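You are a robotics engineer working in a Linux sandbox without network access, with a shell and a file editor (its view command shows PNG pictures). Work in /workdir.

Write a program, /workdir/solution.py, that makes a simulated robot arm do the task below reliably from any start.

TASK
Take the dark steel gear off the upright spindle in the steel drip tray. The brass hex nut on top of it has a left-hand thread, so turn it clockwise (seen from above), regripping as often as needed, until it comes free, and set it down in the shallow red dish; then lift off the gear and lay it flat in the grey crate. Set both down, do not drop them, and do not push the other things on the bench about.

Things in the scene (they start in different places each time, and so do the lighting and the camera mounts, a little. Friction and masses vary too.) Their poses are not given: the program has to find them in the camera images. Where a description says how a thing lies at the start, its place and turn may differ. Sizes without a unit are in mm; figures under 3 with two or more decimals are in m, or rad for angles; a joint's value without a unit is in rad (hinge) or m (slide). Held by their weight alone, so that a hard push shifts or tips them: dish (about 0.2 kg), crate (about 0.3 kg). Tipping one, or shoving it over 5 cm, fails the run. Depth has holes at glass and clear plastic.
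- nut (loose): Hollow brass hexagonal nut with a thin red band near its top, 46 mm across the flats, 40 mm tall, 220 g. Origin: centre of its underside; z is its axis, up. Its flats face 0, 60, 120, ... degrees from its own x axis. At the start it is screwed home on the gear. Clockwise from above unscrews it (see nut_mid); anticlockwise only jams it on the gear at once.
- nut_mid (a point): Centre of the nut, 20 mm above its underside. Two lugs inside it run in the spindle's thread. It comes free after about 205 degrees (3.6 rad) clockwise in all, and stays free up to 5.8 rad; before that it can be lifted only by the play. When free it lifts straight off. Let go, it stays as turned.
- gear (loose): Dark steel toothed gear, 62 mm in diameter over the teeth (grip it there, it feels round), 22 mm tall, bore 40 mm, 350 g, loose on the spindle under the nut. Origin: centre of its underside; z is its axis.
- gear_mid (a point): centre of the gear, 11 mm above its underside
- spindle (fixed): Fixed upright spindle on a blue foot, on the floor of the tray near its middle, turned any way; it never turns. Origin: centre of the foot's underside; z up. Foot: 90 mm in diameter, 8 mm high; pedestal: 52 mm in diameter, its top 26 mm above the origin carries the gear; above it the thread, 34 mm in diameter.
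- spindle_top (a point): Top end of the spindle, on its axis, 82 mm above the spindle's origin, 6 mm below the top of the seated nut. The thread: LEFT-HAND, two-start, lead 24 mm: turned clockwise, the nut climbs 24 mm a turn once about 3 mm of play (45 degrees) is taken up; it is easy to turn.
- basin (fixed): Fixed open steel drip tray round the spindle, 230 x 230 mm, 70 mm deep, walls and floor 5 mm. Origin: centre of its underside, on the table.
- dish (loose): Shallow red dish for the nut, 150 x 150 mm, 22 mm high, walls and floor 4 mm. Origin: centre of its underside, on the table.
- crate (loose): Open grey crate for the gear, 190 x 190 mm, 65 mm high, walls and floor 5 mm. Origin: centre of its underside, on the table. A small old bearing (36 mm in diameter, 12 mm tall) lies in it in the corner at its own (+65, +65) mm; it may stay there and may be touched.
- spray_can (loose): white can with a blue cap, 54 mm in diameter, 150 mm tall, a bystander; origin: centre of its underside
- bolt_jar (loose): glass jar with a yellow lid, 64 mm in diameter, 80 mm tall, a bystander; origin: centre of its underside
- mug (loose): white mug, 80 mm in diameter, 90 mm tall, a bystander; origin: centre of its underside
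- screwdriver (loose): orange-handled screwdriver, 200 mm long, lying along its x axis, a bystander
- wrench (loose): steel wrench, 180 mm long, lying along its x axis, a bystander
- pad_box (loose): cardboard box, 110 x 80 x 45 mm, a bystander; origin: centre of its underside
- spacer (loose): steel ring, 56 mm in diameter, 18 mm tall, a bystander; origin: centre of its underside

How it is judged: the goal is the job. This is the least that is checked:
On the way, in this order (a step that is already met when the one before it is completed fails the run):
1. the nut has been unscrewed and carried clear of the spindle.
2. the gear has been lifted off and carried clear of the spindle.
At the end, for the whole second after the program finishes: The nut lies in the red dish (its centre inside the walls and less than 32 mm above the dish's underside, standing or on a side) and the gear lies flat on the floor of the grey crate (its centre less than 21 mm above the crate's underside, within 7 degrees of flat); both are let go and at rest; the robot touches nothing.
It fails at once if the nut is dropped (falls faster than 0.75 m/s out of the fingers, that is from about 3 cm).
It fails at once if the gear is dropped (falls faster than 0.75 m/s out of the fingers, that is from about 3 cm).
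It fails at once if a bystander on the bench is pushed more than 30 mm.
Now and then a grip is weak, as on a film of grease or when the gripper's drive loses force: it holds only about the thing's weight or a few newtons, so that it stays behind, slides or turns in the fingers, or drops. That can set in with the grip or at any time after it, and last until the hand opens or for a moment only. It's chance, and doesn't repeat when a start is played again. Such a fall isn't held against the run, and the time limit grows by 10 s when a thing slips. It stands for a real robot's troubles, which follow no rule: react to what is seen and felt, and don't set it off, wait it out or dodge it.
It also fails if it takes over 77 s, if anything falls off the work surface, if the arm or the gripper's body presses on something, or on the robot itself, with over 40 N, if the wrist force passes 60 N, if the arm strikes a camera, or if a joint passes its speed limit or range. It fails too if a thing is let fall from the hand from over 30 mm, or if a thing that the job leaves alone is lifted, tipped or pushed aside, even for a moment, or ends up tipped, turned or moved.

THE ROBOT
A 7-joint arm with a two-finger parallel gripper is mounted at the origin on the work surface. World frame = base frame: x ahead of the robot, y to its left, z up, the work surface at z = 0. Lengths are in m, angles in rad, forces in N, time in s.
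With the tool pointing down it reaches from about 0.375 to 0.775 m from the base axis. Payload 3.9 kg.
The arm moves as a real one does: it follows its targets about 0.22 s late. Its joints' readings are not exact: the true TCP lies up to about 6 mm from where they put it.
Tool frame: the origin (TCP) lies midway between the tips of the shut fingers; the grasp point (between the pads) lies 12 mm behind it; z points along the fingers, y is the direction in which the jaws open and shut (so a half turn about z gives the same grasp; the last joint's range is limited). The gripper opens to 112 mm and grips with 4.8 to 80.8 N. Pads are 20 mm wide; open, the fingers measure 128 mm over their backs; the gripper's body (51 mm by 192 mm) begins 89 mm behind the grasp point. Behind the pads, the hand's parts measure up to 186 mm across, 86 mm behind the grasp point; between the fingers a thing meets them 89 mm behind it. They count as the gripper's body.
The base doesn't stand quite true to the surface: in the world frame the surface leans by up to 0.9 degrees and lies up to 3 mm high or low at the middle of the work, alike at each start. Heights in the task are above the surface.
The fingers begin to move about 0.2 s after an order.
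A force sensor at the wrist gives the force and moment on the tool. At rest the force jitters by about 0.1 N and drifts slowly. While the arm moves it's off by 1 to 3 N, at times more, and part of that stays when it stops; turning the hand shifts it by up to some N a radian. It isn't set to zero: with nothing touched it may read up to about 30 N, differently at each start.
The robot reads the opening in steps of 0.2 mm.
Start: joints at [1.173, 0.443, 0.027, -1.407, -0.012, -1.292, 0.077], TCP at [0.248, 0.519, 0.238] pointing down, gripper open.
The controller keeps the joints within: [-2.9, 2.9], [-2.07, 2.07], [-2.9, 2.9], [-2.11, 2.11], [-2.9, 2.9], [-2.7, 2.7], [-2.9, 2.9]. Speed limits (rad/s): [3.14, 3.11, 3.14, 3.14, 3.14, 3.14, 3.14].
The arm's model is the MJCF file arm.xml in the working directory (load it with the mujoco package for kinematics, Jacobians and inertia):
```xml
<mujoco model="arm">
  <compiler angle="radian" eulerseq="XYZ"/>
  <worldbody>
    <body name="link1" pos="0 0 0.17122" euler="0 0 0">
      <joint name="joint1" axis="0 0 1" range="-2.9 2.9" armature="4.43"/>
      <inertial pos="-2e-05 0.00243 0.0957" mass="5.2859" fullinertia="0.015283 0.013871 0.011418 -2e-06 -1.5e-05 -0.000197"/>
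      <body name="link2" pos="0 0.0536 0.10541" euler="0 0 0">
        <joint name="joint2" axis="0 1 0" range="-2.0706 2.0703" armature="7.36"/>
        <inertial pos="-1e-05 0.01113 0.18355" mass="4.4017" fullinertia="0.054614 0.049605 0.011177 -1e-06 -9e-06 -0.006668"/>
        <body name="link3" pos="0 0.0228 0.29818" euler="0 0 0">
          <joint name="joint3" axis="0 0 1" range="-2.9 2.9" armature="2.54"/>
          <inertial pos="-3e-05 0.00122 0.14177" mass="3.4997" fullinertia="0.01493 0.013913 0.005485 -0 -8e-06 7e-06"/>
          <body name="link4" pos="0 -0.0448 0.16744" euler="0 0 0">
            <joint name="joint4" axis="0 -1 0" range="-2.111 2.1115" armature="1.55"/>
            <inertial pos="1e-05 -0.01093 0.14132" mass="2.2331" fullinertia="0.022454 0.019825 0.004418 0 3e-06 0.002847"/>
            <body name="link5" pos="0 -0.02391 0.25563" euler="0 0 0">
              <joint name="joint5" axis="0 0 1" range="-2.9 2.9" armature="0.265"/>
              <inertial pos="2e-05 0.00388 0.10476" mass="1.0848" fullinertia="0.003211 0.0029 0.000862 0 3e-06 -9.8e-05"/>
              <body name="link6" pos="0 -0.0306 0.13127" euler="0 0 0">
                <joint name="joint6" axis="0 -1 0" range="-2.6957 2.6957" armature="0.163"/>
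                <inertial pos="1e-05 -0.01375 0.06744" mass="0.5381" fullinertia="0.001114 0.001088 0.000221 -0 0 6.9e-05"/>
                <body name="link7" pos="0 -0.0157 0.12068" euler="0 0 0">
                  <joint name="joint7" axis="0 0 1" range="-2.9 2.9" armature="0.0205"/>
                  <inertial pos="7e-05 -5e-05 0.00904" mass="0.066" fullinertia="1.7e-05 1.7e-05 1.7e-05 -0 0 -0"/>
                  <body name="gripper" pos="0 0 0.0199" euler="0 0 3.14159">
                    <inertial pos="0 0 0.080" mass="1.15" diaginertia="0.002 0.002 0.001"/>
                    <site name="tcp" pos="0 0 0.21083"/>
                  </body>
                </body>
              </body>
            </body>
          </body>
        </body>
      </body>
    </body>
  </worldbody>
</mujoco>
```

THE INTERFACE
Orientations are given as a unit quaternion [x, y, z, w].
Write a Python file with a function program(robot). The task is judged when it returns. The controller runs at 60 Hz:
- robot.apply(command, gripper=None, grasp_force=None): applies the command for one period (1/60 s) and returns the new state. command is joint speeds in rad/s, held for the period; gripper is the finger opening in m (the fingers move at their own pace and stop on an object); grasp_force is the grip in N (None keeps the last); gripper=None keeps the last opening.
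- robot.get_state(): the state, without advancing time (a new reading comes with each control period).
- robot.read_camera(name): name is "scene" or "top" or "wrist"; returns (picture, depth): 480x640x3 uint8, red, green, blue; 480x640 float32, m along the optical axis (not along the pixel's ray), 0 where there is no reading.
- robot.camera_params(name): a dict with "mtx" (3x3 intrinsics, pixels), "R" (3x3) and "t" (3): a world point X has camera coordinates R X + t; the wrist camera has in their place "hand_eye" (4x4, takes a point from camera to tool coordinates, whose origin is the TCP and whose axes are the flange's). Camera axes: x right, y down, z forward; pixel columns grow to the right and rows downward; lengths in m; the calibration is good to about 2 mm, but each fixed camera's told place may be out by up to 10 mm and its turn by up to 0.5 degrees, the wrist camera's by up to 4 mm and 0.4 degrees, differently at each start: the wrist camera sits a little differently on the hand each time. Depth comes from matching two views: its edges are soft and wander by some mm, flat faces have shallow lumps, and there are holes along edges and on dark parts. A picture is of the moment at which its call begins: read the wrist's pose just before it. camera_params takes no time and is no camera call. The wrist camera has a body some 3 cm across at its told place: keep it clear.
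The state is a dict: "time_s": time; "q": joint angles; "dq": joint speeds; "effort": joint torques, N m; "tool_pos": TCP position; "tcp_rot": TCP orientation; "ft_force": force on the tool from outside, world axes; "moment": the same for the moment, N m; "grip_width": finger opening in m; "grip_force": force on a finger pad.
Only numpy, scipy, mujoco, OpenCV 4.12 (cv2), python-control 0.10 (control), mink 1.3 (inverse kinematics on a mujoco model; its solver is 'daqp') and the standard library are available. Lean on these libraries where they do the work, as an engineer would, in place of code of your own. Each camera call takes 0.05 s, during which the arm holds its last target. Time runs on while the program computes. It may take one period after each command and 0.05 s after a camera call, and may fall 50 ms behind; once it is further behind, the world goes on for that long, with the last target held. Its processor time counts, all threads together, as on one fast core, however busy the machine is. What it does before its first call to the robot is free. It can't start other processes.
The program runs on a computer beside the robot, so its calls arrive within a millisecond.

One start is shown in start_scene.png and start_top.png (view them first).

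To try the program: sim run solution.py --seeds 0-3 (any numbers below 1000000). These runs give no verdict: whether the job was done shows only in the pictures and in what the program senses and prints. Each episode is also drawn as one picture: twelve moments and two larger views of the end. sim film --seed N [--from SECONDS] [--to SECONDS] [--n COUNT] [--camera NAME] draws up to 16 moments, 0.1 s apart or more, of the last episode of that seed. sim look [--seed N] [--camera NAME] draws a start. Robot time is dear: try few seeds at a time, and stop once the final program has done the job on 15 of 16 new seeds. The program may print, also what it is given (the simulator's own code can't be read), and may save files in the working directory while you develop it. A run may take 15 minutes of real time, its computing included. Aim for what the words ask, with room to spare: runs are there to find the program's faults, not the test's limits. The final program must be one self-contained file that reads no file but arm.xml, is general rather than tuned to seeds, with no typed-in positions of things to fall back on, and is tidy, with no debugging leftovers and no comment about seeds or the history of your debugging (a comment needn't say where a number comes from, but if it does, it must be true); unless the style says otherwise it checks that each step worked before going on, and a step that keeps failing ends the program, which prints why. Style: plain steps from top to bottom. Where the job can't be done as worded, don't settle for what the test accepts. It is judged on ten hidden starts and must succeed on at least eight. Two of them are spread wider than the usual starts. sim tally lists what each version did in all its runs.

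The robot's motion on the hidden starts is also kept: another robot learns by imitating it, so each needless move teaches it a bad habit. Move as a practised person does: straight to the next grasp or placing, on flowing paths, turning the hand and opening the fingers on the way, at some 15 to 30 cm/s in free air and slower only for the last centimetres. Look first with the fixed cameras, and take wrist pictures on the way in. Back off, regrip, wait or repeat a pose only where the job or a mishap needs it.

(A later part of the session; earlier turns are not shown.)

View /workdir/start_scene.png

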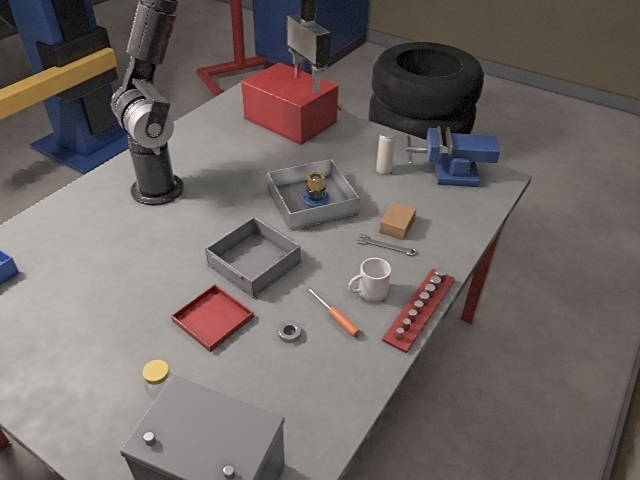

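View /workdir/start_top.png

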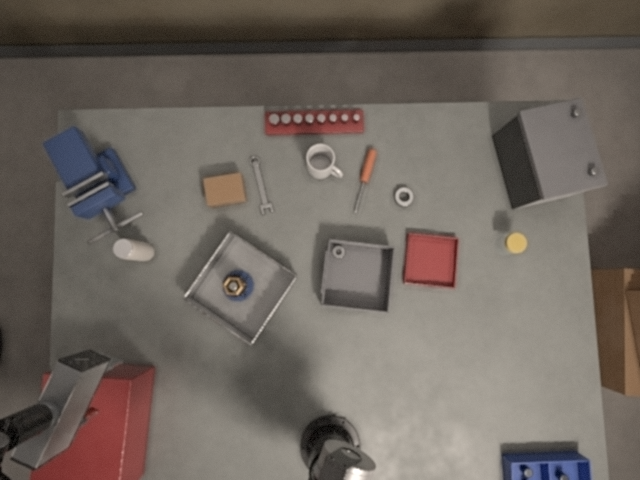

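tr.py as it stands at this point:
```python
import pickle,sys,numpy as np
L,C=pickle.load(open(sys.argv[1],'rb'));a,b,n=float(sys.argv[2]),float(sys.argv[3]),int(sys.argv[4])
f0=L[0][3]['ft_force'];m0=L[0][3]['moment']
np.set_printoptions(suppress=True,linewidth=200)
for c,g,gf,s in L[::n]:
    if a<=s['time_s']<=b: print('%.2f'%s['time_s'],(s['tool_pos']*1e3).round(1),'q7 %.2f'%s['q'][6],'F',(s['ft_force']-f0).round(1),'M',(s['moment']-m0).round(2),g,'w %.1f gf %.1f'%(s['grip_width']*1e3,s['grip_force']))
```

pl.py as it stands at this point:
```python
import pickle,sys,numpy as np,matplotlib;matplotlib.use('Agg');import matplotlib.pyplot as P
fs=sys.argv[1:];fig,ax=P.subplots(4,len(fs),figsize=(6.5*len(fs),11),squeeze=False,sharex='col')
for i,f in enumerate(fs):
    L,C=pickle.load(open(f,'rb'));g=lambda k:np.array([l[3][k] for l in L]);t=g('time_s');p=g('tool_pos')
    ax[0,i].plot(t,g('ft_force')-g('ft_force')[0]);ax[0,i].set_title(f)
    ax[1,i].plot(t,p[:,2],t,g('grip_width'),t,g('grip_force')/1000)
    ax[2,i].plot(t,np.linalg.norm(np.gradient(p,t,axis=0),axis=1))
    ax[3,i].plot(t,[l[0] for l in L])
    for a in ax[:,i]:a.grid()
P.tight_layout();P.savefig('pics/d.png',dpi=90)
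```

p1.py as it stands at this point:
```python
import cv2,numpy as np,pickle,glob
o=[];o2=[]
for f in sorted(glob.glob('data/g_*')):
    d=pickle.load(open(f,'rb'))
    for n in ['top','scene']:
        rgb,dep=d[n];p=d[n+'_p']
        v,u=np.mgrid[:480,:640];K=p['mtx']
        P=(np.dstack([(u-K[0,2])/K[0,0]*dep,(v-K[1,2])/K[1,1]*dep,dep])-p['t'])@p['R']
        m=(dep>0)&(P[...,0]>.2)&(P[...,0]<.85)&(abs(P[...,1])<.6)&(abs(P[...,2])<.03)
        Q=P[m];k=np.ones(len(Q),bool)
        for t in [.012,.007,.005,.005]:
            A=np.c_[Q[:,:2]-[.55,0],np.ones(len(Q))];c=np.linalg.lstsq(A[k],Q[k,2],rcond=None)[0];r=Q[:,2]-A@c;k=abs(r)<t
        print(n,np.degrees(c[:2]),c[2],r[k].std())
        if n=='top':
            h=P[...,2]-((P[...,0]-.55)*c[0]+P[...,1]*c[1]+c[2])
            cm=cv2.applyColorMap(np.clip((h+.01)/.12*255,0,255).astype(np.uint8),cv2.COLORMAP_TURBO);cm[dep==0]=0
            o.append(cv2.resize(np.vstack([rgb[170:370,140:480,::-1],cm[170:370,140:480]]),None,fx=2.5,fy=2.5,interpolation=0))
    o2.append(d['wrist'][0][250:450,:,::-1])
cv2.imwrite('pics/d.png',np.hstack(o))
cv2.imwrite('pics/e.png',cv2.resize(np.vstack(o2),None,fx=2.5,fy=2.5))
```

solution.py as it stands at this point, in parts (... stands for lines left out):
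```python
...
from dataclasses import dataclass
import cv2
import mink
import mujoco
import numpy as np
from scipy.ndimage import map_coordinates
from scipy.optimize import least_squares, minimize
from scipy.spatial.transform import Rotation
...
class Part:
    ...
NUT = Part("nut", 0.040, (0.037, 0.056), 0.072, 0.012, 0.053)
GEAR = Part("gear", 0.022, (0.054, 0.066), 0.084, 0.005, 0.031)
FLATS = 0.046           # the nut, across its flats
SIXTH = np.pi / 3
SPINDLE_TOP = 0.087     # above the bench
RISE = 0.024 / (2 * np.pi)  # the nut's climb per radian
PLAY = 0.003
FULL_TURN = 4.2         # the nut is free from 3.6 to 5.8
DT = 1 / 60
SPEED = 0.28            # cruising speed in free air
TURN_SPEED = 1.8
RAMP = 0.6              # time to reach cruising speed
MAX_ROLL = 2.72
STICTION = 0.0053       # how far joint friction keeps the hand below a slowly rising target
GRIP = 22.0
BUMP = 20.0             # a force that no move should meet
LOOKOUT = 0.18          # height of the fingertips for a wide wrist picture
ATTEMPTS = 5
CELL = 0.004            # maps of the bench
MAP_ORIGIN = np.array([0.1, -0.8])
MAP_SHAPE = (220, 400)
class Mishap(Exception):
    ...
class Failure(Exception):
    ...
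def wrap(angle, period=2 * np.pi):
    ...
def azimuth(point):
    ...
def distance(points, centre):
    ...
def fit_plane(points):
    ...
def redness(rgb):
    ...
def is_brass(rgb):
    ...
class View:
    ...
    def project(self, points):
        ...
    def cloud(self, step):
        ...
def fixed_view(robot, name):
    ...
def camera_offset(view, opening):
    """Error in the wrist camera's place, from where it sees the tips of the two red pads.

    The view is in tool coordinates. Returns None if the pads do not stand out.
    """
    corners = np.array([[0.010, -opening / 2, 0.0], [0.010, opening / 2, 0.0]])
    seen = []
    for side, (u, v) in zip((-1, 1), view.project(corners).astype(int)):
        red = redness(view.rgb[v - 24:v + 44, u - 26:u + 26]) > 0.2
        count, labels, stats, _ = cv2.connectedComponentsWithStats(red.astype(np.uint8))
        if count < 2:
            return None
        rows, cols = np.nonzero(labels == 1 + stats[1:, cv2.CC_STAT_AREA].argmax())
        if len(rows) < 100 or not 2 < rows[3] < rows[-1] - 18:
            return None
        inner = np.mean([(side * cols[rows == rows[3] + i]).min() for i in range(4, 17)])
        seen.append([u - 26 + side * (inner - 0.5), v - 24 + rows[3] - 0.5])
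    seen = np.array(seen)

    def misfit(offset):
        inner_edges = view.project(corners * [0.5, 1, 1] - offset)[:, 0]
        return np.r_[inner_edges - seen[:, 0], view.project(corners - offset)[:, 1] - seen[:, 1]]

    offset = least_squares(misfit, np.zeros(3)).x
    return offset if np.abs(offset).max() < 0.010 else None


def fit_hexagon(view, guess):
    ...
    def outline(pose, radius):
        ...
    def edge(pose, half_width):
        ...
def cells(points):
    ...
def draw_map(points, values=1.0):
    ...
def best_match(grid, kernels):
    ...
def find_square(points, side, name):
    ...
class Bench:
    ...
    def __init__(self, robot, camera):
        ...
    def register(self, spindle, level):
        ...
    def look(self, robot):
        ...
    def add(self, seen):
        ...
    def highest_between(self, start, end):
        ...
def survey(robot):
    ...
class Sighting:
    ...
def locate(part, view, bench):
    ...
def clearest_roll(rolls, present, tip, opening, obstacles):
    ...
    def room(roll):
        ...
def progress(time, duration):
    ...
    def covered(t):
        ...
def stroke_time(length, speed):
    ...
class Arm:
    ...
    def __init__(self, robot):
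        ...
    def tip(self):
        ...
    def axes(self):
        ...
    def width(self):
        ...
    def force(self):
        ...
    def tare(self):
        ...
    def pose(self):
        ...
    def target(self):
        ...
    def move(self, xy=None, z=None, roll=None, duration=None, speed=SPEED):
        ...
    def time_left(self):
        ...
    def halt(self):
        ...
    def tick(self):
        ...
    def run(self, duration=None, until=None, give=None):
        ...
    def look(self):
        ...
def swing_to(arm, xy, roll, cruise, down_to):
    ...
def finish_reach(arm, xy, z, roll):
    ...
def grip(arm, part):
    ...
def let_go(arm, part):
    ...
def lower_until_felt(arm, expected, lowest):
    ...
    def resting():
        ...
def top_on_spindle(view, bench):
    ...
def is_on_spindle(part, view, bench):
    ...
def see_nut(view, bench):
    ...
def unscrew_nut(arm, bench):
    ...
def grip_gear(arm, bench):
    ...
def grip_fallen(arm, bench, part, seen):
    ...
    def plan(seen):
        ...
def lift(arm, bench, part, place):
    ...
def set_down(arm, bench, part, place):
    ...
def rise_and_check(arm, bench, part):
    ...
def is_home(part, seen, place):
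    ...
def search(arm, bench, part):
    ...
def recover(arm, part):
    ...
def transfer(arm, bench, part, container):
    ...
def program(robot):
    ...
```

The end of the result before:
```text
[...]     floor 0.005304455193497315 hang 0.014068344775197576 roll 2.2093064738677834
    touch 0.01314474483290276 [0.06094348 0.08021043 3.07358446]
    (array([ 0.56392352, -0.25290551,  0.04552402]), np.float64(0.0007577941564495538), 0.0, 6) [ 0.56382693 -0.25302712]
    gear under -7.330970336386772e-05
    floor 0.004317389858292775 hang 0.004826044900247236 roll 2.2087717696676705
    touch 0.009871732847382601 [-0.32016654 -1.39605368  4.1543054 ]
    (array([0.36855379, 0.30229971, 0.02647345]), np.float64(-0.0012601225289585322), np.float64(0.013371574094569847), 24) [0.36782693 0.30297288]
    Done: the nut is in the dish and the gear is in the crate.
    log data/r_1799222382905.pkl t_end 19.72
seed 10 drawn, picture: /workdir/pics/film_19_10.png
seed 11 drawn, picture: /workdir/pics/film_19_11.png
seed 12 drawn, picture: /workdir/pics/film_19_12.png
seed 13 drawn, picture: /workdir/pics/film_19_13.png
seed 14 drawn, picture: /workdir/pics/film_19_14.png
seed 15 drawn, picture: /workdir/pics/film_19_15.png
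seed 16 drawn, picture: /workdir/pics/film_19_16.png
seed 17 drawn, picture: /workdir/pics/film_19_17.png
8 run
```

```bash
cd /workdir; python tr.py data/r_1799222368473.pkl 17.1 18.4 2;echo; python tr.py data/r_1799222368473.pkl 20.9 22.1 3; echo;python tr.py data/r_1799222384459.pkl 19.6 21 3; python pl.py data/r_1799222368473.pkl data/r_1799222371444.pkl data/r_1799222384459.pkl
cat > p6.py <<'E'
import pickle,glob
src=open('solution.py').read().replace('np.abs(offset).max() < 0.010','True');exec(src)
ims=[]
for f in sorted(glob.glob('data/r_*'))[4:]:
    L,C=pickle.load(open(f,'rb'));o=[]
    for n,s,p,(rgb,d) in C:
        if n=='wrist' and s['grip_force']==0:
            H=p['hand_eye'];e=camera_offset(View(rgb,d,p['mtx'],H[:3,:3],H[:3,3]),s['grip_width'])
            o.append((round(s['grip_width']*1e3),None if e is None else (e*1e3).round(1).tolist()))
    print(f[-10:-4],o[:4]);ims.append(C[1][3][0][170:400,150:500,::-1])
ims=ims[-8:];cv2.imwrite('pics/e.png',np.vstack([np.hstack(ims[:4]),np.hstack(ims[4:])]))
E
python p6.py
```

View /workdir/pics/d.png

View /workdir/pics/e.png

```text
17.10 [ 467.3 -185.3   47.8] q7 2.34 F [ 0.3  0.1 -0.8] M [0.24 0.13 0.82] 0.084 w 83.9 gf 0.0
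17.13 [ 467.2 -185.3   45.5] q7 2.34 F [ 0.  -0.1 -0.7] M [0.24 0.13 0.82] 0.0 w 83.9 gf 0.0
17.17 [ 467.1 -185.4   43.6] q7 2.34 F [ 0.1 -0.  -0.7] M [0.25 0.14 0.81] 0.0 w 83.9 gf 0.0
17.20 [ 467.1 -185.5   42.1] q7 2.34 F [-0.   0.2 -0.5] M [0.24 0.14 0.82] 0.0 w 83.9 gf 0.0
17.23 [ 467.1 -185.5   41. ] q7 2.34 F [ 0.4  0.1 -0.5] M [0.24 0.14 0.81] 0.0 w 83.9 gf 0.0
17.27 [ 467.2 -185.6   40.2] q7 2.34 F [ 0.2 -0.1 -0.5] M [0.24 0.13 0.82] 0.0 w 83.9 gf 0.0
17.30 [ 467.3 -185.6   39.7] q7 2.34 F [ 0.1  0.1 -0.4] M [0.25 0.14 0.81] 0.0 w 83.9 gf 0.0
17.33 [ 467.3 -185.7   39.3] q7 2.34 F [ 0.  -0.  -0.3] M [0.24 0.13 0.81] 0.0 w 83.4 gf 0.0
17.37 [ 467.4 -185.7   39. ] q7 2.34 F [ 0.1  0.  -0.2] M [0.24 0.14 0.81] 0.0 w 81.2 gf 0.0
17.40 [ 467.4 -185.8   38.8] q7 2.34 F [-0.2  0.  -0.1] M [0.23 0.14 0.82] 0.0 w 78.2 gf 0.0
17.43 [ 467.5 -185.8   38.7] q7 2.34 F [-0.  -0.2  0.1] M [0.24 0.13 0.82] 0.0 w 74.5 gf 0.0
17.47 [ 467.5 -185.8   38.6] q7 2.34 F [-0.1 -0.1  0.1] M [0.24 0.14 0.82] 0.0 w 70.5 gf 0.0
17.50 [ 467.5 -185.9   38.5] q7 2.34 F [ 0.  -0.2  0. ] M [0.24 0.14 0.82] 0.0 w 66.5 gf 0.0
17.53 [ 467.5 -185.9   38.4] q7 2.34 F [ 0.5 -0.3  1.1] M [0.21 0.11 0.87] 0.0 w 62.5 gf 20.6
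17.57 [ 467.5 -185.9   38.4] q7 2.34 F [-0.1  0.6  3.3] M [0.33 0.22 0.86] 0.0 w 62.2 gf 22.0
17.60 [ 467.5 -185.9   38.4] q7 2.34 F [-0.1  0.3  3.2] M [0.34 0.21 0.85] 0.0 w 62.2 gf 22.0
17.63 [ 467.5 -185.9   38.4] q7 2.34 F [-0.   0.5  3.1] M [0.36 0.2  0.85] 0.0 w 62.2 gf 22.0
17.67 [ 467.5 -185.9   38.4] q7 2.34 F [-0.1  0.6  3.2] M [0.38 0.2  0.86] 0.0 w 62.2 gf 22.0
17.70 [ 467.5 -185.9   38.4] q7 2.34 F [-0.   0.7  3.3] M [0.39 0.19 0.85] 0.0 w 62.2 gf 22.0
17.73 [ 467.5 -185.9   38.4] q7 2.34 F [0.2 0.4 1.5] M [0.32 0.12 0.86] 0.0 w 62.2 gf 22.0
17.77 [ 467.5 -185.9   38.4] q7 2.34 F [0.3 0.4 0.8] M [0.32 0.08 0.85] 0.0 w 62.5 gf 18.6
17.80 [ 467.5 -185.9   38.4] q7 2.34 F [0.4 0.9 1. ] M [0.39 0.07 0.86] 0.0 w 62.5 gf 17.9
17.83 [ 467.5 -185.9   38.4] q7 2.34 F [0.  0.7 0.8] M [0.38 0.09 0.85] 0.0 w 62.5 gf 17.8
17.87 [ 467.5 -185.9   38.4] q7 2.34 F [0.2 0.8 0.9] M [0.4  0.09 0.85] 0.0 w 62.5 gf 17.7
17.90 [ 467.5 -185.9   38.4] q7 2.34 F [0.2 0.8 0.9] M [0.38 0.11 0.85] 0.0 w 62.5 gf 17.7
17.93 [ 467.2 -186.    38.4] q7 2.34 F [ 1.5 -1.4  0.6] M [-0.05 -0.1   0.85] 0.0 w 62.5 gf 17.7
17.97 [ 466.4 -185.7   38.4] q7 2.34 F [ 1.4 -1.  -0.2] M [ 0.02 -0.02  0.87] 0.0 w 62.2 gf 17.7
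18.00 [ 465.  -185.3   39. ] q7 2.34 F [ 0.6 -0.6 -0.2] M [0.1  0.05 0.97] 0.0 w 60.3 gf 17.9
18.03 [ 463.9 -185.    40.1] q7 2.35 F [-0.4 -0.2 -2. ] M [0.1  0.1  0.75] 0.0 w 60.3 gf 17.6
18.07 [ 463.2 -184.8   42. ] q7 2.35 F [-0.1 -0.4 -2.4] M [0.03 0.03 0.83] 0.0 w 60.3 gf 17.7
18.10 [ 463.1 -184.8   44.5] q7 2.35 F [-0.1 -0.3 -2.2] M [0.19 0.11 0.82] 0.0 w 60.3 gf 17.7
18.13 [ 463.2 -184.8   47.6] q7 2.35 F [-0.6  0.6 -2.3] M [0.45 0.25 0.82] 0.0 w 60.3 gf 17.7
18.17 [ 463.5 -184.9   51.1] q7 2.35 F [-0.3  0.6 -1.8] M [0.46 0.26 0.82] 0.0 w 60.3 gf 17.7
18.20 [ 464.  -185.1   54.9] q7 2.35 F [-0.5  0.9 -1.6] M [0.45 0.25 0.82] 0.0 w 59.8 gf 17.6
18.23 [ 465.2 -185.5   59. ] q7 2.35 F [ 1.3 -1.5  0.5] M [0.09 0.07 0.82] 0.0 w 53.3 gf 0.0
18.27 [ 466.  -185.7   63.2] q7 2.35 F [ 1.  -0.2  0.2] M [0.23 0.11 0.82] 0.084 w 45.1 gf 0.0
18.30 [ 466.3 -185.8   67.3] q7 2.35 F [ 1.   0.6 -0. ] M [0.27 0.14 0.82] 0.084 w 36.6 gf 0.0
18.33 [ 466.8 -186.1   70.7] q7 2.35 F [  1.1  -6.2 -28.2] M [-1.05 -0.29  0.86] 0.084 w 33.4 gf 22.5
18.37 [ 466.8 -186.1   73.1] q7 2.35 F [  3.8  -4.4 -25.6] M [-0.7  -0.64  0.84] 0.084 w 33.4 gf 22.0
18.40 [ 466.7 -186.1   74.3] q7 2.35 F [  3.2  -4.3 -23.1] M [-0.68 -0.56  0.84] 0.084 w 33.4 gf 21.8

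20.90 [ 468.5 -186.8   47.6] q7 2.35 F [ 0.2 -0.  -0.7] M [0.24 0.15 0.81] 0.0 w 83.9 gf 0.0
20.95 [ 468.1 -186.7   44.5] q7 2.35 F [ 0.2  0.1 -0.4] M [0.24 0.15 0.81] 0.0 w 83.9 gf 0.0
21.00 [ 467.8 -186.6   42.4] q7 2.35 F [ 0.5  0.1 -0.2] M [0.24 0.14 0.82] 0.0 w 83.9 gf 0.0
21.05 [ 467.7 -186.6   41. ] q7 2.35 F [ 0.1 -0.2 -0.1] M [0.25 0.14 0.81] 0.0 w 83.9 gf 0.0
21.10 [ 467.6 -186.5   40.1] q7 2.35 F [-0.1  0.1  0.1] M [0.24 0.15 0.81] 0.0 w 82.7 gf 0.0
21.15 [ 467.6 -186.5   39.5] q7 2.35 F [-0.1 -0.  -0.1] M [0.25 0.14 0.82] 0.0 w 78.2 gf 0.0
21.20 [ 467.5 -186.5   39.1] q7 2.35 F [ 0.1 -0.1  0. ] M [0.24 0.14 0.82] 0.0 w 72.5 gf 0.0
21.25 [ 467.3 -186.3   38.7] q7 2.35 F [-0.8  2.9  1.4] M [0.81 0.34 0.78] 0.0 w 66.5 gf 0.9
21.30 [ 467.1 -186.2   38.5] q7 2.35 F [-2.   2.7  1.6] M [0.26 0.23 0.78] 0.0 w 60.3 gf 6.7
21.35 [ 467.1 -186.2   38.5] q7 2.35 F [-0.7  1.8  6.4] M [0.64 0.36 0.81] 0.0 w 60.3 gf 22.0
21.40 [ 467.1 -186.2   38.5] q7 2.35 F [-1.   1.5  6.3] M [0.56 0.4  0.81] 0.0 w 60.3 gf 22.0
21.45 [ 467.1 -186.2   38.5] q7 2.35 F [-0.9  1.6  6.3] M [0.57 0.39 0.81] 0.0 w 60.3 gf 22.0
21.50 [ 467.1 -186.2   38.4] q7 2.35 F [-0.9  1.   0.9] M [0.41 0.35 0.81] 0.0 w 60.3 gf 19.9
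21.55 [ 467.2 -186.2   38.4] q7 2.35 F [-0.8  0.9  0.2] M [0.38 0.34 0.81] 0.0 w 60.3 gf 18.3
21.60 [ 467.1 -186.2   38.4] q7 2.35 F [-1.   1.   0.5] M [0.4  0.34 0.8 ] 0.0 w 60.3 gf 18.1
21.65 [ 467.2 -186.2   38.4] q7 2.35 F [-0.7  1.   0.3] M [0.39 0.34 0.8 ] 0.0 w 60.3 gf 18.1
21.70 [ 467.1 -186.2   38.4] q7 2.35 F [-0.   0.5 -0.4] M [0.3  0.15 0.82] 0.0 w 60.3 gf 18.1
21.75 [ 466.7 -186.1   38.5] q7 2.35 F [ 2.2 -1.1 -1.8] M [-0.01 -0.28  0.84] 0.0 w 60.3 gf 18.1
21.80 [ 464.8 -185.5   39.4] q7 2.35 F [ 0.7 -1.1 -2.2] M [ 0.03 -0.07  0.83] 0.0 w 60.3 gf 18.1
21.85 [ 463.5 -185.1   42. ] q7 2.35 F [ 0.2 -0.6 -2.2] M [0.04 0.04 0.83] 0.0 w 60.3 gf 18.1
21.90 [ 463.5 -185.1   46.1] q7 2.35 F [-0.4  1.  -1.9] M [0.44 0.23 0.82] 0.0 w 60.3 gf 18.1
21.95 [ 463.9 -185.2   51.2] q7 2.35 F [ 0.   1.3 -0.8] M [0.45 0.27 0.82] 0.0 w 60.3 gf 18.1
22.00 [ 464.9 -185.6   57. ] q7 2.35 F [ 0.9 -4.2  0.5] M [-1.01 -0.37  0.84] 0.0 w 57.5 gf 5.0
22.05 [ 466.2 -186.    63.2] q7 2.35 F [ 0.7 -0.1  0.1] M [0.23 0.13 0.81] 0.084 w 45.1 gf 0.0
22.10 [ 466.8 -186.1   69.3] q7 2.35 F [  6.6  -9.2 -27.7] M [-0.75 -0.19  0.89] 0.084 w 33.4 gf 27.6

19.63 [526.5  40.3  60.9] q7 2.16 F [ 0.1 -0.5 -0.4] M [-0.33 -0.06 -0.2 ] 0.084 w 83.9 gf 0.0
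19.68 [526.1  40.3  55.8] q7 2.16 F [-0.3 -0.5  0.1] M [-0.34 -0.06 -0.19] 0.084 w 83.9 gf 0.0
19.73 [525.6  40.2  51.7] q7 2.16 F [-0.6 -0.7 -0.4] M [-0.33 -0.06 -0.2 ] 0.0 w 83.9 gf 0.0
19.78 [525.3  40.1  48.7] q7 2.16 F [-0.4 -0.6 -0. ] M [-0.34 -0.06 -0.19] 0.0 w 83.9 gf 0.0
19.83 [525.1  40.1  46.7] q7 2.16 F [-0.6 -0.7 -0. ] M [-0.33 -0.06 -0.2 ] 0.0 w 83.9 gf 0.0
19.88 [525.   40.1  45.4] q7 2.16 F [-0.5 -0.5 -0.3] M [-0.34 -0.06 -0.19] 0.0 w 83.9 gf 0.0
19.93 [525.   40.1  44.6] q7 2.16 F [-0.1 -0.6  0. ] M [-0.33 -0.06 -0.2 ] 0.0 w 82.7 gf 0.0
19.98 [525.   40.1  44. ] q7 2.16 F [-0.3 -0.6  0.2] M [-0.33 -0.07 -0.19] 0.0 w 78.2 gf 0.0
20.03 [525.   40.1  43.6] q7 2.16 F [-0.  -0.9  0.2] M [-0.35 -0.08 -0.19] 0.0 w 72.5 gf 0.0
20.08 [524.9  40.3  43.4] q7 2.16 F [-0.3 -0.2 -0.2] M [-0.32 -0.06 -0.19] 0.0 w 66.5 gf 0.0
20.13 [524.6  40.4  43.1] q7 2.16 F [-2.8 -0.2  5.4] M [-0.32  0.33 -0.09] 0.0 w 60.5 gf 20.2
20.18 [524.6  40.4  43.1] q7 2.16 F [-2.3  0.2  7.4] M [-0.08  0.55 -0.12] 0.0 w 60.5 gf 22.0
20.23 [524.6  40.4  43.1] q7 2.16 F [-2.4  0.2  7.5] M [-0.12  0.55 -0.12] 0.0 w 60.5 gf 21.9
20.28 [524.6  40.4  43.1] q7 2.16 F [-2.4  0.2  7.6] M [-0.12  0.55 -0.12] 0.0 w 60.5 gf 21.9
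20.33 [524.6  40.4  43.1] q7 2.16 F [-0.8  0.6  2.5] M [-0.09  0.1  -0.13] 0.0 w 60.3 gf 21.9
20.38 [524.6  40.4  43.1] q7 2.16 F [-0.2 -0.  -0.2] M [-0.21 -0.03 -0.15] 0.0 w 60.3 gf 22.0
20.43 [524.6  40.4  43.1] q7 2.16 F [-0.2 -0.1 -0.5] M [-0.23 -0.06 -0.16] 0.0 w 60.3 gf 22.0
20.48 [524.6  40.4  43.1] q7 2.16 F [-0.2 -0.1 -0.5] M [-0.22 -0.05 -0.16] 0.0 w 60.3 gf 22.0
20.53 [524.6  40.4  43.1] q7 2.16 F [ 1.7 -0.7 -1.5] M [-0.38 -0.44 -0.17] 0.0 w 60.3 gf 22.0
20.58 [523.3  40.2  43.2] q7 2.16 F [ 0.8 -0.1 -4.4] M [-0.22 -0.25 -0.19] 0.0 w 60.3 gf 22.0
20.63 [520.8  39.8  44.3] q7 2.16 F [-0.3 -1.  -4.7] M [-0.35 -0.03 -0.19] 0.0 w 60.3 gf 22.0
20.68 [519.6  39.6  47.1] q7 2.16 F [-0.9 -0.4 -5.9] M [-0.28  0.03 -0.17] 0.0 w 60.3 gf 22.0
20.73 [520.1  39.7  51.6] q7 2.16 F [-1.5 -0.4 -6.1] M [-0.25  0.11 -0.19] 0.0 w 60.3 gf 22.0
20.78 [521.1  39.8  57.1] q7 2.16 F [-0.7 -0.6 -5.4] M [-0.31 -0.   -0.18] 0.0 w 59.8 gf 21.9
20.83 [524.   40.2  63.6] q7 2.16 F [ 1.3 -0.2 -0.9] M [-0.31 -0.21 -0.2 ] 0.084 w 49.6 gf 0.0
20.88 [524.3  40.3  70.1] q7 2.16 F [-0.2 -0.5  0.6] M [-0.36 -0.07 -0.2 ] 0.084 w 37.1 gf 0.1
20.93 [525.7  40.3  74.9] q7 2.16 F [  9.3  -2.3 -28.3] M [-0.88 -2.06 -0.24] 0.084 w 33.1 gf 22.1
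20.98 [525.7  40.2  77.1] q7 2.16 F [  8.3  -3.4 -27.6] M [-0.98 -1.83 -0.23] 0.084 w 33.1 gf 22.0
047030 [(72, [1.8, 1.7, 6.4])]
061431 [(72, [2.3, -1.7, 6.8]), (72, None), (84, [2.7, -1.6, 5.9]), (84, [3.2, -2.0, 5.1])]
249672 [(72, [2.2, 1.8, 6.0]), (72, None), (84, None), (84, [1.6, 1.0, 6.8])]
249994 [(72, [3.6, -1.5, 3.1]), (72, None), (84, [3.6, -1.9, 3.5]), (84, [3.7, -1.7, 2.2])]
252307 [(72, [0.4, -0.9, 5.6]), (72, None), (84, [0.6, -0.7, 6.2]), (84, [0.9, -0.6, 5.5])]
332733 [(72, [2.4, 1.6, 3.9]), (72, None), (84, [3.0, 1.7, 1.7]), (84, [3.3, 1.6, 1.7])]
333137 [(72, [3.1, -2.3, 4.9]), (72, None), (84, [3.9, -2.5, 2.2]), (84, [4.3, -2.4, 1.3])]
335768 [(72, [-0.7, -2.8, 9.6]), (72, None), (84, [0.8, -3.2, 6.8]), (84, [0.7, -3.3, 6.4])]
362308 [(72, None), (72, None), (84, [0.1, 0.8, 14.7]), (84, [2.3, -0.1, 8.4])]
368473 [(72, [-0.2, -0.5, 7.2]), (72, None), (84, [-1.5, 0.0, 9.4]), (84, [-1.6, -0.1, 9.7])]
371444 [(72, None), (72, None), (84, [1.9, -1.4, 6.3]), (84, [1.5, -1.5, 7.1])]
382905 [(72, [-2.0, -0.3, 7.4]), (72, None), (84, [-1.4, -0.7, 6.3]), (84, [-1.7, -0.7, 7.1])]
384459 [(72, None), (72, None), (84, [-1.3, 3.4, 11.4]), (84, [-1.6, 3.6, 12.9])]
```

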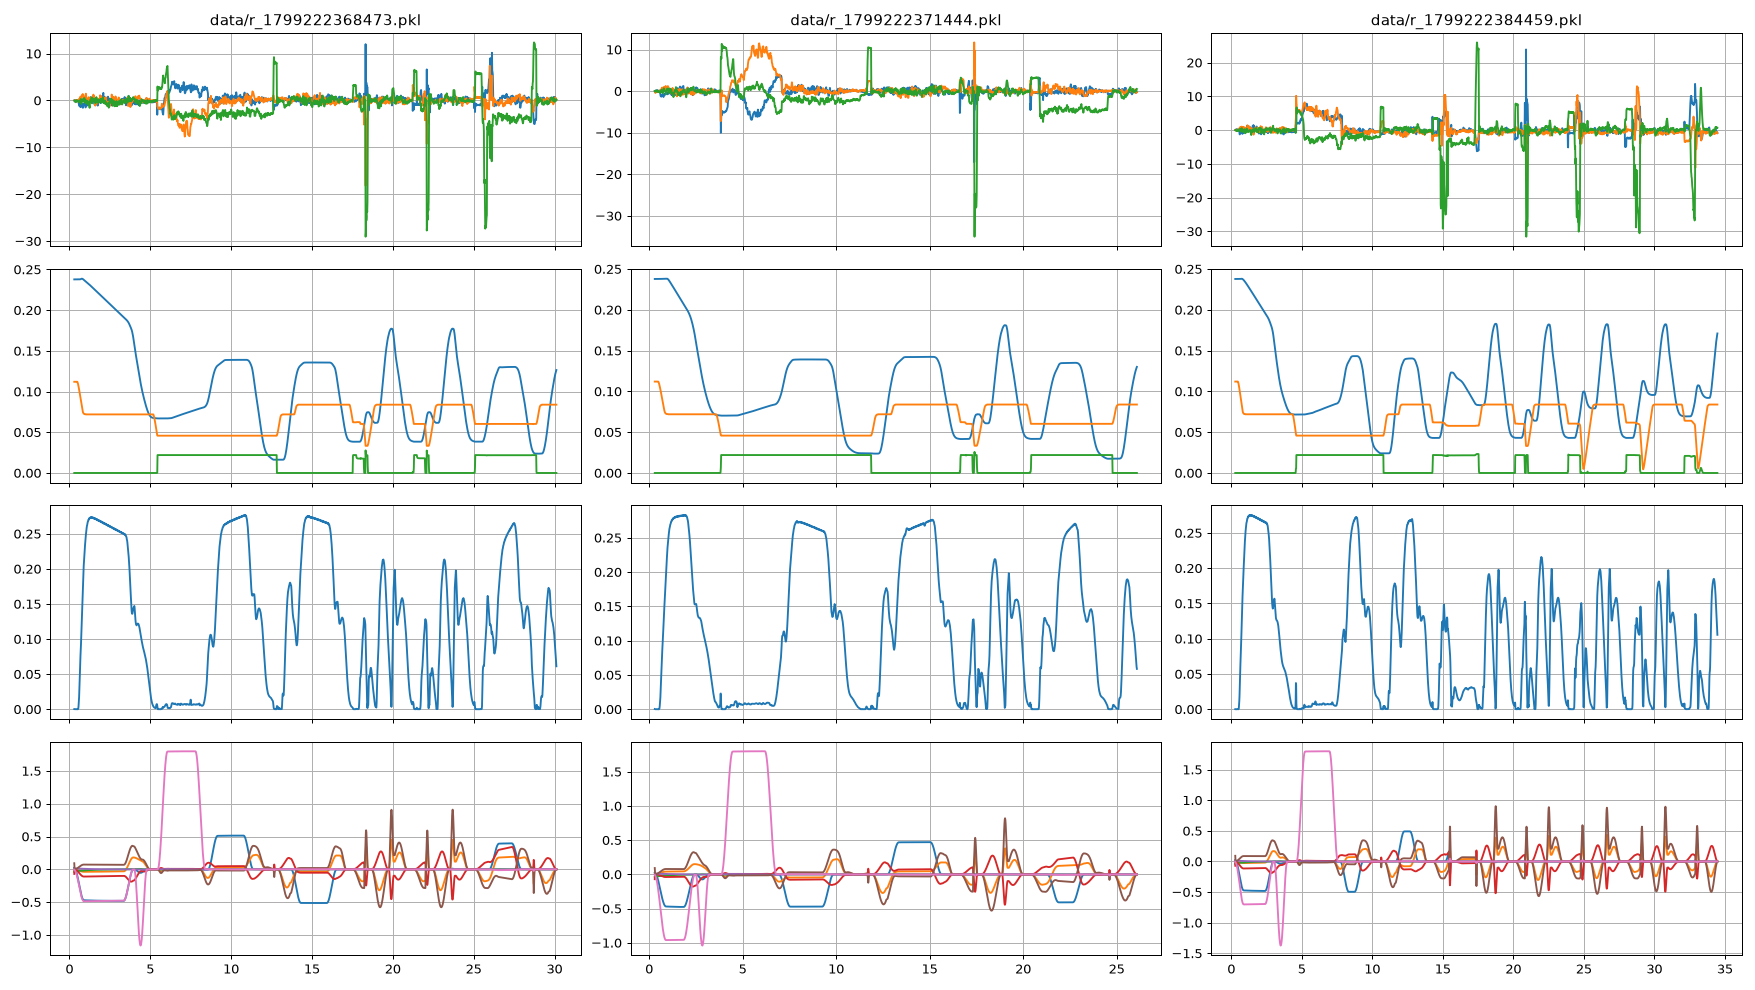

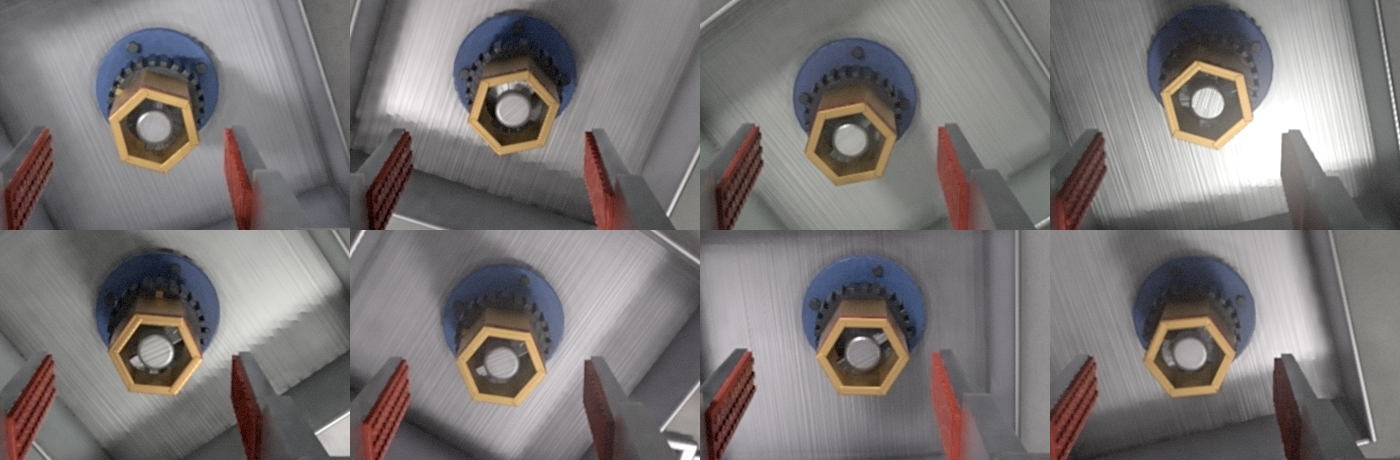

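```bash
cd /workdir; cat > p7.py <<'E'
import pickle,glob,matplotlib;matplotlib.use('Agg');import matplotlib.pyplot as P
from solution import *
fs=sorted(glob.glob('data/r_*'))[-8:]
fig,ax=P.subplots(2,3,figsize=(20,12));ims=[]
for i,f in enumerate(fs):
    L,C=pickle.load(open(f,'rb'));n,s,p,(rgb,d)=C[1];H=p['hand_eye']
    X,c=View(rgb,d,p['mtx'],H[:3,:3],H[:3,3]).cloud(1);m=X[:,2]<.01;X=X[m]*1e3
    if i==0:
        ax[0,0].scatter(X[:,1],-X[:,2],c=X[:,0],s=1,cmap='turbo',vmin=-20,vmax=30);ax[0,1].scatter(X[:,0],-X[:,2],c=X[:,1],s=1,cmap='turbo')
        Z=np.full(d.shape,np.nan);Z[d>0]=View(rgb,d,p['mtx'],H[:3,:3],H[:3,3]).cloud(1)[0][:,2];ax[0,2].imshow(Z[250:],vmin=-.12,vmax=0,cmap='turbo');ax[1,2].imshow(rgb[250:])
    k=abs(X[:,1])<15;ax[1,0].plot(X[k,0],-X[k,2],'.',ms=1)
    k=(abs(X[:,0])<5);ax[1,1].plot(X[k,1],-X[k,2],'.',ms=1)
    ims.append([c for c in C if c[0]=='wrist'][4][3][0][120:350,150:500,::-1])
for a in ax[:,:2].ravel():a.grid();a.set_aspect(1)
P.tight_layout();P.savefig('pics/d.png',dpi=90)
cv2.imwrite('pics/e.png',cv2.resize(np.vstack([np.hstack(ims[:4]),np.hstack(ims[4:])]),None,fx=1.4,fy=1.4))
E
python p7.py; sim film --seed 17 --from 17 --to 19 --n 4 --camera scene;python tr.py data/r_1799222384459.pkl 14.2 15.6 3;echo;python tr.py data/r_1799222368473.pkl 25.2 26.3 3
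```

View /workdir/pics/d.png

View /workdir/pics/e.png

```text
picture: /workdir/pics/part_0_17.png
14.23 [524.8  41.1  43.1] q7 2.16 F [-0.2 -0.6  0.2] M [-0.33 -0.07 -0.19] 0.0 w 68.5 gf 0.0
14.28 [525.1  41.1  43. ] q7 2.16 F [ 1.7 -0.6  1.4] M [-0.14  0.   -0.15] 0.0 w 62.2 gf 10.1
14.33 [525.1  41.1  42.9] q7 2.16 F [-0.6 -1.8  3.4] M [-0.6   0.05 -0.17] 0.0 w 62.0 gf 22.0
14.38 [525.1  41.1  43. ] q7 2.16 F [-0.7 -1.4  3.4] M [-0.5   0.08 -0.16] 0.0 w 62.0 gf 22.0
14.43 [525.1  41.1  43. ] q7 2.16 F [-0.7 -1.5  3.5] M [-0.51  0.07 -0.16] 0.0 w 62.0 gf 22.0
14.48 [525.1  41.1  42.9] q7 2.16 F [-0.7 -1.5  3.6] M [-0.51  0.07 -0.16] 0.0 w 62.0 gf 22.0
14.53 [525.1  41.1  43. ] q7 2.16 F [-0.5 -1.5  3.4] M [-0.5   0.07 -0.16] 0.0 w 62.0 gf 22.0
14.58 [525.1  41.1  43. ] q7 2.16 F [-0.7 -1.5  3.5] M [-0.51  0.07 -0.16] 0.0 w 62.0 gf 22.0
14.63 [525.1  41.1  43. ] q7 2.16 F [-0.6 -1.7  3.5] M [-0.51  0.08 -0.16] 0.0 w 62.0 gf 22.0
14.68 [525.1  41.1  43. ] q7 2.16 F [ 2.8 -1.2  1.1] M [-0.44 -0.7  -0.19] 0.0 w 62.0 gf 22.0
14.73 [524.2  41.   43. ] q7 2.16 F [ 3.4 -0.7 -0.2] M [-0.3  -0.88 -0.16] 0.0 w 62.0 gf 22.0
14.78 [521.3  40.6  43.6] q7 2.16 F [-0.5 -0.9 -5.2] M [-0.34 -0.01 -0.18] 0.0 w 62.0 gf 22.0
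14.83 [519.2  40.2  45.7] q7 2.16 F [-1.2 -0.6 -5.4] M [-0.36  0.08 -0.19] 0.0 w 62.0 gf 22.0
14.88 [519.1  40.4  49. ] q7 2.16 F [ -0.5   2.3 -12.8] M [ 0.12 -0.24 -0.23] 0.0 w 62.0 gf 21.9
14.93 [519.9  40.1  54.2] q7 2.16 F [  1.7   0.5 -13.2] M [-0.19 -0.07 -0.16] 0.0 w 62.0 gf 21.9
14.98 [520.8  40.1  60.2] q7 2.16 F [  1.2  -0.2 -23. ] M [ 0.05 -0.11 -0.22] 0.0 w 61.8 gf 21.7
15.03 [521.9  40.5  65.8] q7 2.16 F [  4.1   2.3 -25.2] M [ 0.46 -0.81 -0.24] 0.0 w 61.5 gf 21.4
15.08 [524.1  41.1  72.6] q7 2.16 F [  5.6   6.8 -15.6] M [ 1.43 -1.03 -0.15] 0.0 w 61.3 gf 21.3
15.13 [525.5  42.3  79.2] q7 2.16 F [  5.4  10.2 -21. ] M [ 2.03 -0.98 -0.13] 0.0 w 60.5 gf 21.0
15.18 [525.3  42.8  84.9] q7 2.16 F [  4.4  10.1 -24.4] M [ 1.95 -0.89 -0.12] 0.0 w 59.5 gf 21.3
15.23 [524.6  42.7  90.4] q7 2.16 F [  4.4   6.1 -24. ] M [ 1.1  -1.18 -0.21] 0.0 w 58.8 gf 20.7
15.28 [524.8  42.4  96.4] q7 2.16 F [ 1.1 -1.  -3.4] M [-0.29 -0.24 -0.2 ] 0.0 w 58.3 gf 21.6
15.33 [524.3  42.2 102.9] q7 2.16 F [ -0.1  -1.6 -10.9] M [-0.14 -0.54 -0.12] 0.0 w 58.3 gf 20.8
15.38 [525.4  42.4 108.4] q7 2.16 F [ 2.1 -1.7 -3. ] M [-0.49 -0.44 -0.19] 0.0 w 57.8 gf 21.8
15.43 [525.   42.4 113.7] q7 2.16 F [-0.4 -1.8 -2.6] M [-0.42 -0.04 -0.2 ] 0.0 w 57.8 gf 21.6
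15.48 [525.1  43.1 118.2] q7 2.16 F [-1.  -2.  -3.2] M [-0.53  0.02 -0.2 ] 0.0 w 57.8 gf 21.6
15.53 [525.9  44.6 121.7] q7 2.16 F [-1.  -1.  -2.8] M [-0.4  -0.   -0.19] 0.0 w 57.8 gf 21.6
15.58 [527.   45.9 123.2] q7 2.16 F [ 1.2  0.1 -2.7] M [-0.2  -0.28 -0.19] 0.0 w 57.8 gf 21.6

25.20 [ 467.5 -185.5   38.5] q7 2.35 F [-0.8  0.7  5.7] M [0.39 0.4  0.82] 0.0 w 60.3 gf 22.0
25.25 [ 467.5 -185.5   38.5] q7 2.35 F [-1.   0.6  5.8] M [0.39 0.39 0.83] 0.0 w 60.3 gf 22.0
25.30 [ 467.5 -185.5   38.5] q7 2.35 F [-1.   0.5  5.8] M [0.39 0.41 0.82] 0.0 w 60.3 gf 22.0
25.35 [ 467.5 -185.5   38.5] q7 2.35 F [-0.9  0.6  5.6] M [0.39 0.4  0.83] 0.0 w 60.3 gf 22.0
25.40 [ 467.5 -185.5   38.5] q7 2.35 F [-1.1  0.7  5.6] M [0.39 0.4  0.83] 0.0 w 60.3 gf 22.0
25.45 [ 467.5 -185.5   38.5] q7 2.35 F [-0.9  0.7  5.8] M [0.39 0.39 0.83] 0.0 w 60.3 gf 22.0
25.50 [ 467.5 -185.5   38.5] q7 2.35 F [ 0.8 -0.3  3.4] M [ 0.15 -0.06  0.82] 0.0 w 60.3 gf 22.0
25.55 [ 466.8 -185.2   38.6] q7 2.35 F [ 1.3 -0.2 -4.3] M [ 0.2  -0.08  0.82] 0.0 w 60.3 gf 22.0
25.60 [ 464.3 -184.5   39.7] q7 2.35 F [ 0.2 -0.1 -4.7] M [0.25 0.17 0.82] 0.0 w 60.3 gf 22.0
25.65 [ 462.9 -184.    42.3] q7 2.35 F [  1.6  -1.3 -16.4] M [-0.01 -0.03  0.8 ] 0.0 w 60.3 gf 22.0
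25.70 [ 462.6 -184.    46.1] q7 2.35 F [ -0.2  -4.  -22.2] M [-0.29  0.14  0.75] 0.0 w 60.3 gf 22.0
25.75 [ 463.1 -184.    50.8] q7 2.35 F [  2.1  -0.9 -27.1] M [ 0.34 -0.35  0.71] 0.0 w 60.3 gf 21.8
25.80 [ 463.9 -184.3   56.5] q7 2.35 F [  2.1  -0.9 -24.9] M [ 0.18 -0.38  0.72] 0.0 w 60.3 gf 21.6
25.85 [ 465.5 -184.9   63.4] q7 2.35 F [ 1.6 -1.7 -5.5] M [-0.1  -0.33  0.82] 0.0 w 60.3 gf 21.8
25.90 [ 467.6 -185.5   71. ] q7 2.35 F [ 2.1 -0.9 -6.4] M [-0.03 -0.43  0.82] 0.0 w 60.3 gf 21.8
25.95 [ 469.2 -186.    78.2] q7 2.35 F [ 4.5 -1.9 -7.3] M [-0.27 -0.9   0.82] 0.0 w 60.0 gf 21.8
26.00 [ 469.7 -185.8   84.6] q7 2.35 F [  7.3   7.4 -10.9] M [ 1.94 -1.52  0.78] 0.0 w 60.3 gf 21.7
26.05 [ 470.5 -185.9   90.6] q7 2.35 F [ 6.1  2.  -6.7] M [ 0.66 -1.32  0.81] 0.0 w 60.3 gf 21.8
26.10 [ 469.9 -185.7   96.4] q7 2.35 F [  6.1   4.7 -10. ] M [ 1.4  -1.17  0.77] 0.0 w 60.3 gf 21.8
26.15 [ 470.4 -185.8  101.7] q7 2.35 F [ 6.4  0.7 -5.4] M [ 0.52 -1.14  0.84] 0.0 w 60.3 gf 21.8
26.20 [ 470.1 -185.6  107. ] q7 2.35 F [ 2.2 -0.6 -2.9] M [ 0.19 -0.06  0.81] 0.0 w 60.3 gf 21.8
26.25 [ 468.7 -184.7  111.4] q7 2.35 F [-1.1  0.5 -3.2] M [0.28 0.27 0.81] 0.0 w 60.3 gf 21.8
26.30 [ 469.2 -183.6  115.2] q7 2.35 F [-0.5  0.2 -3.7] M [0.23 0.22 0.82] 0.0 w 60.3 gf 21.8
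```

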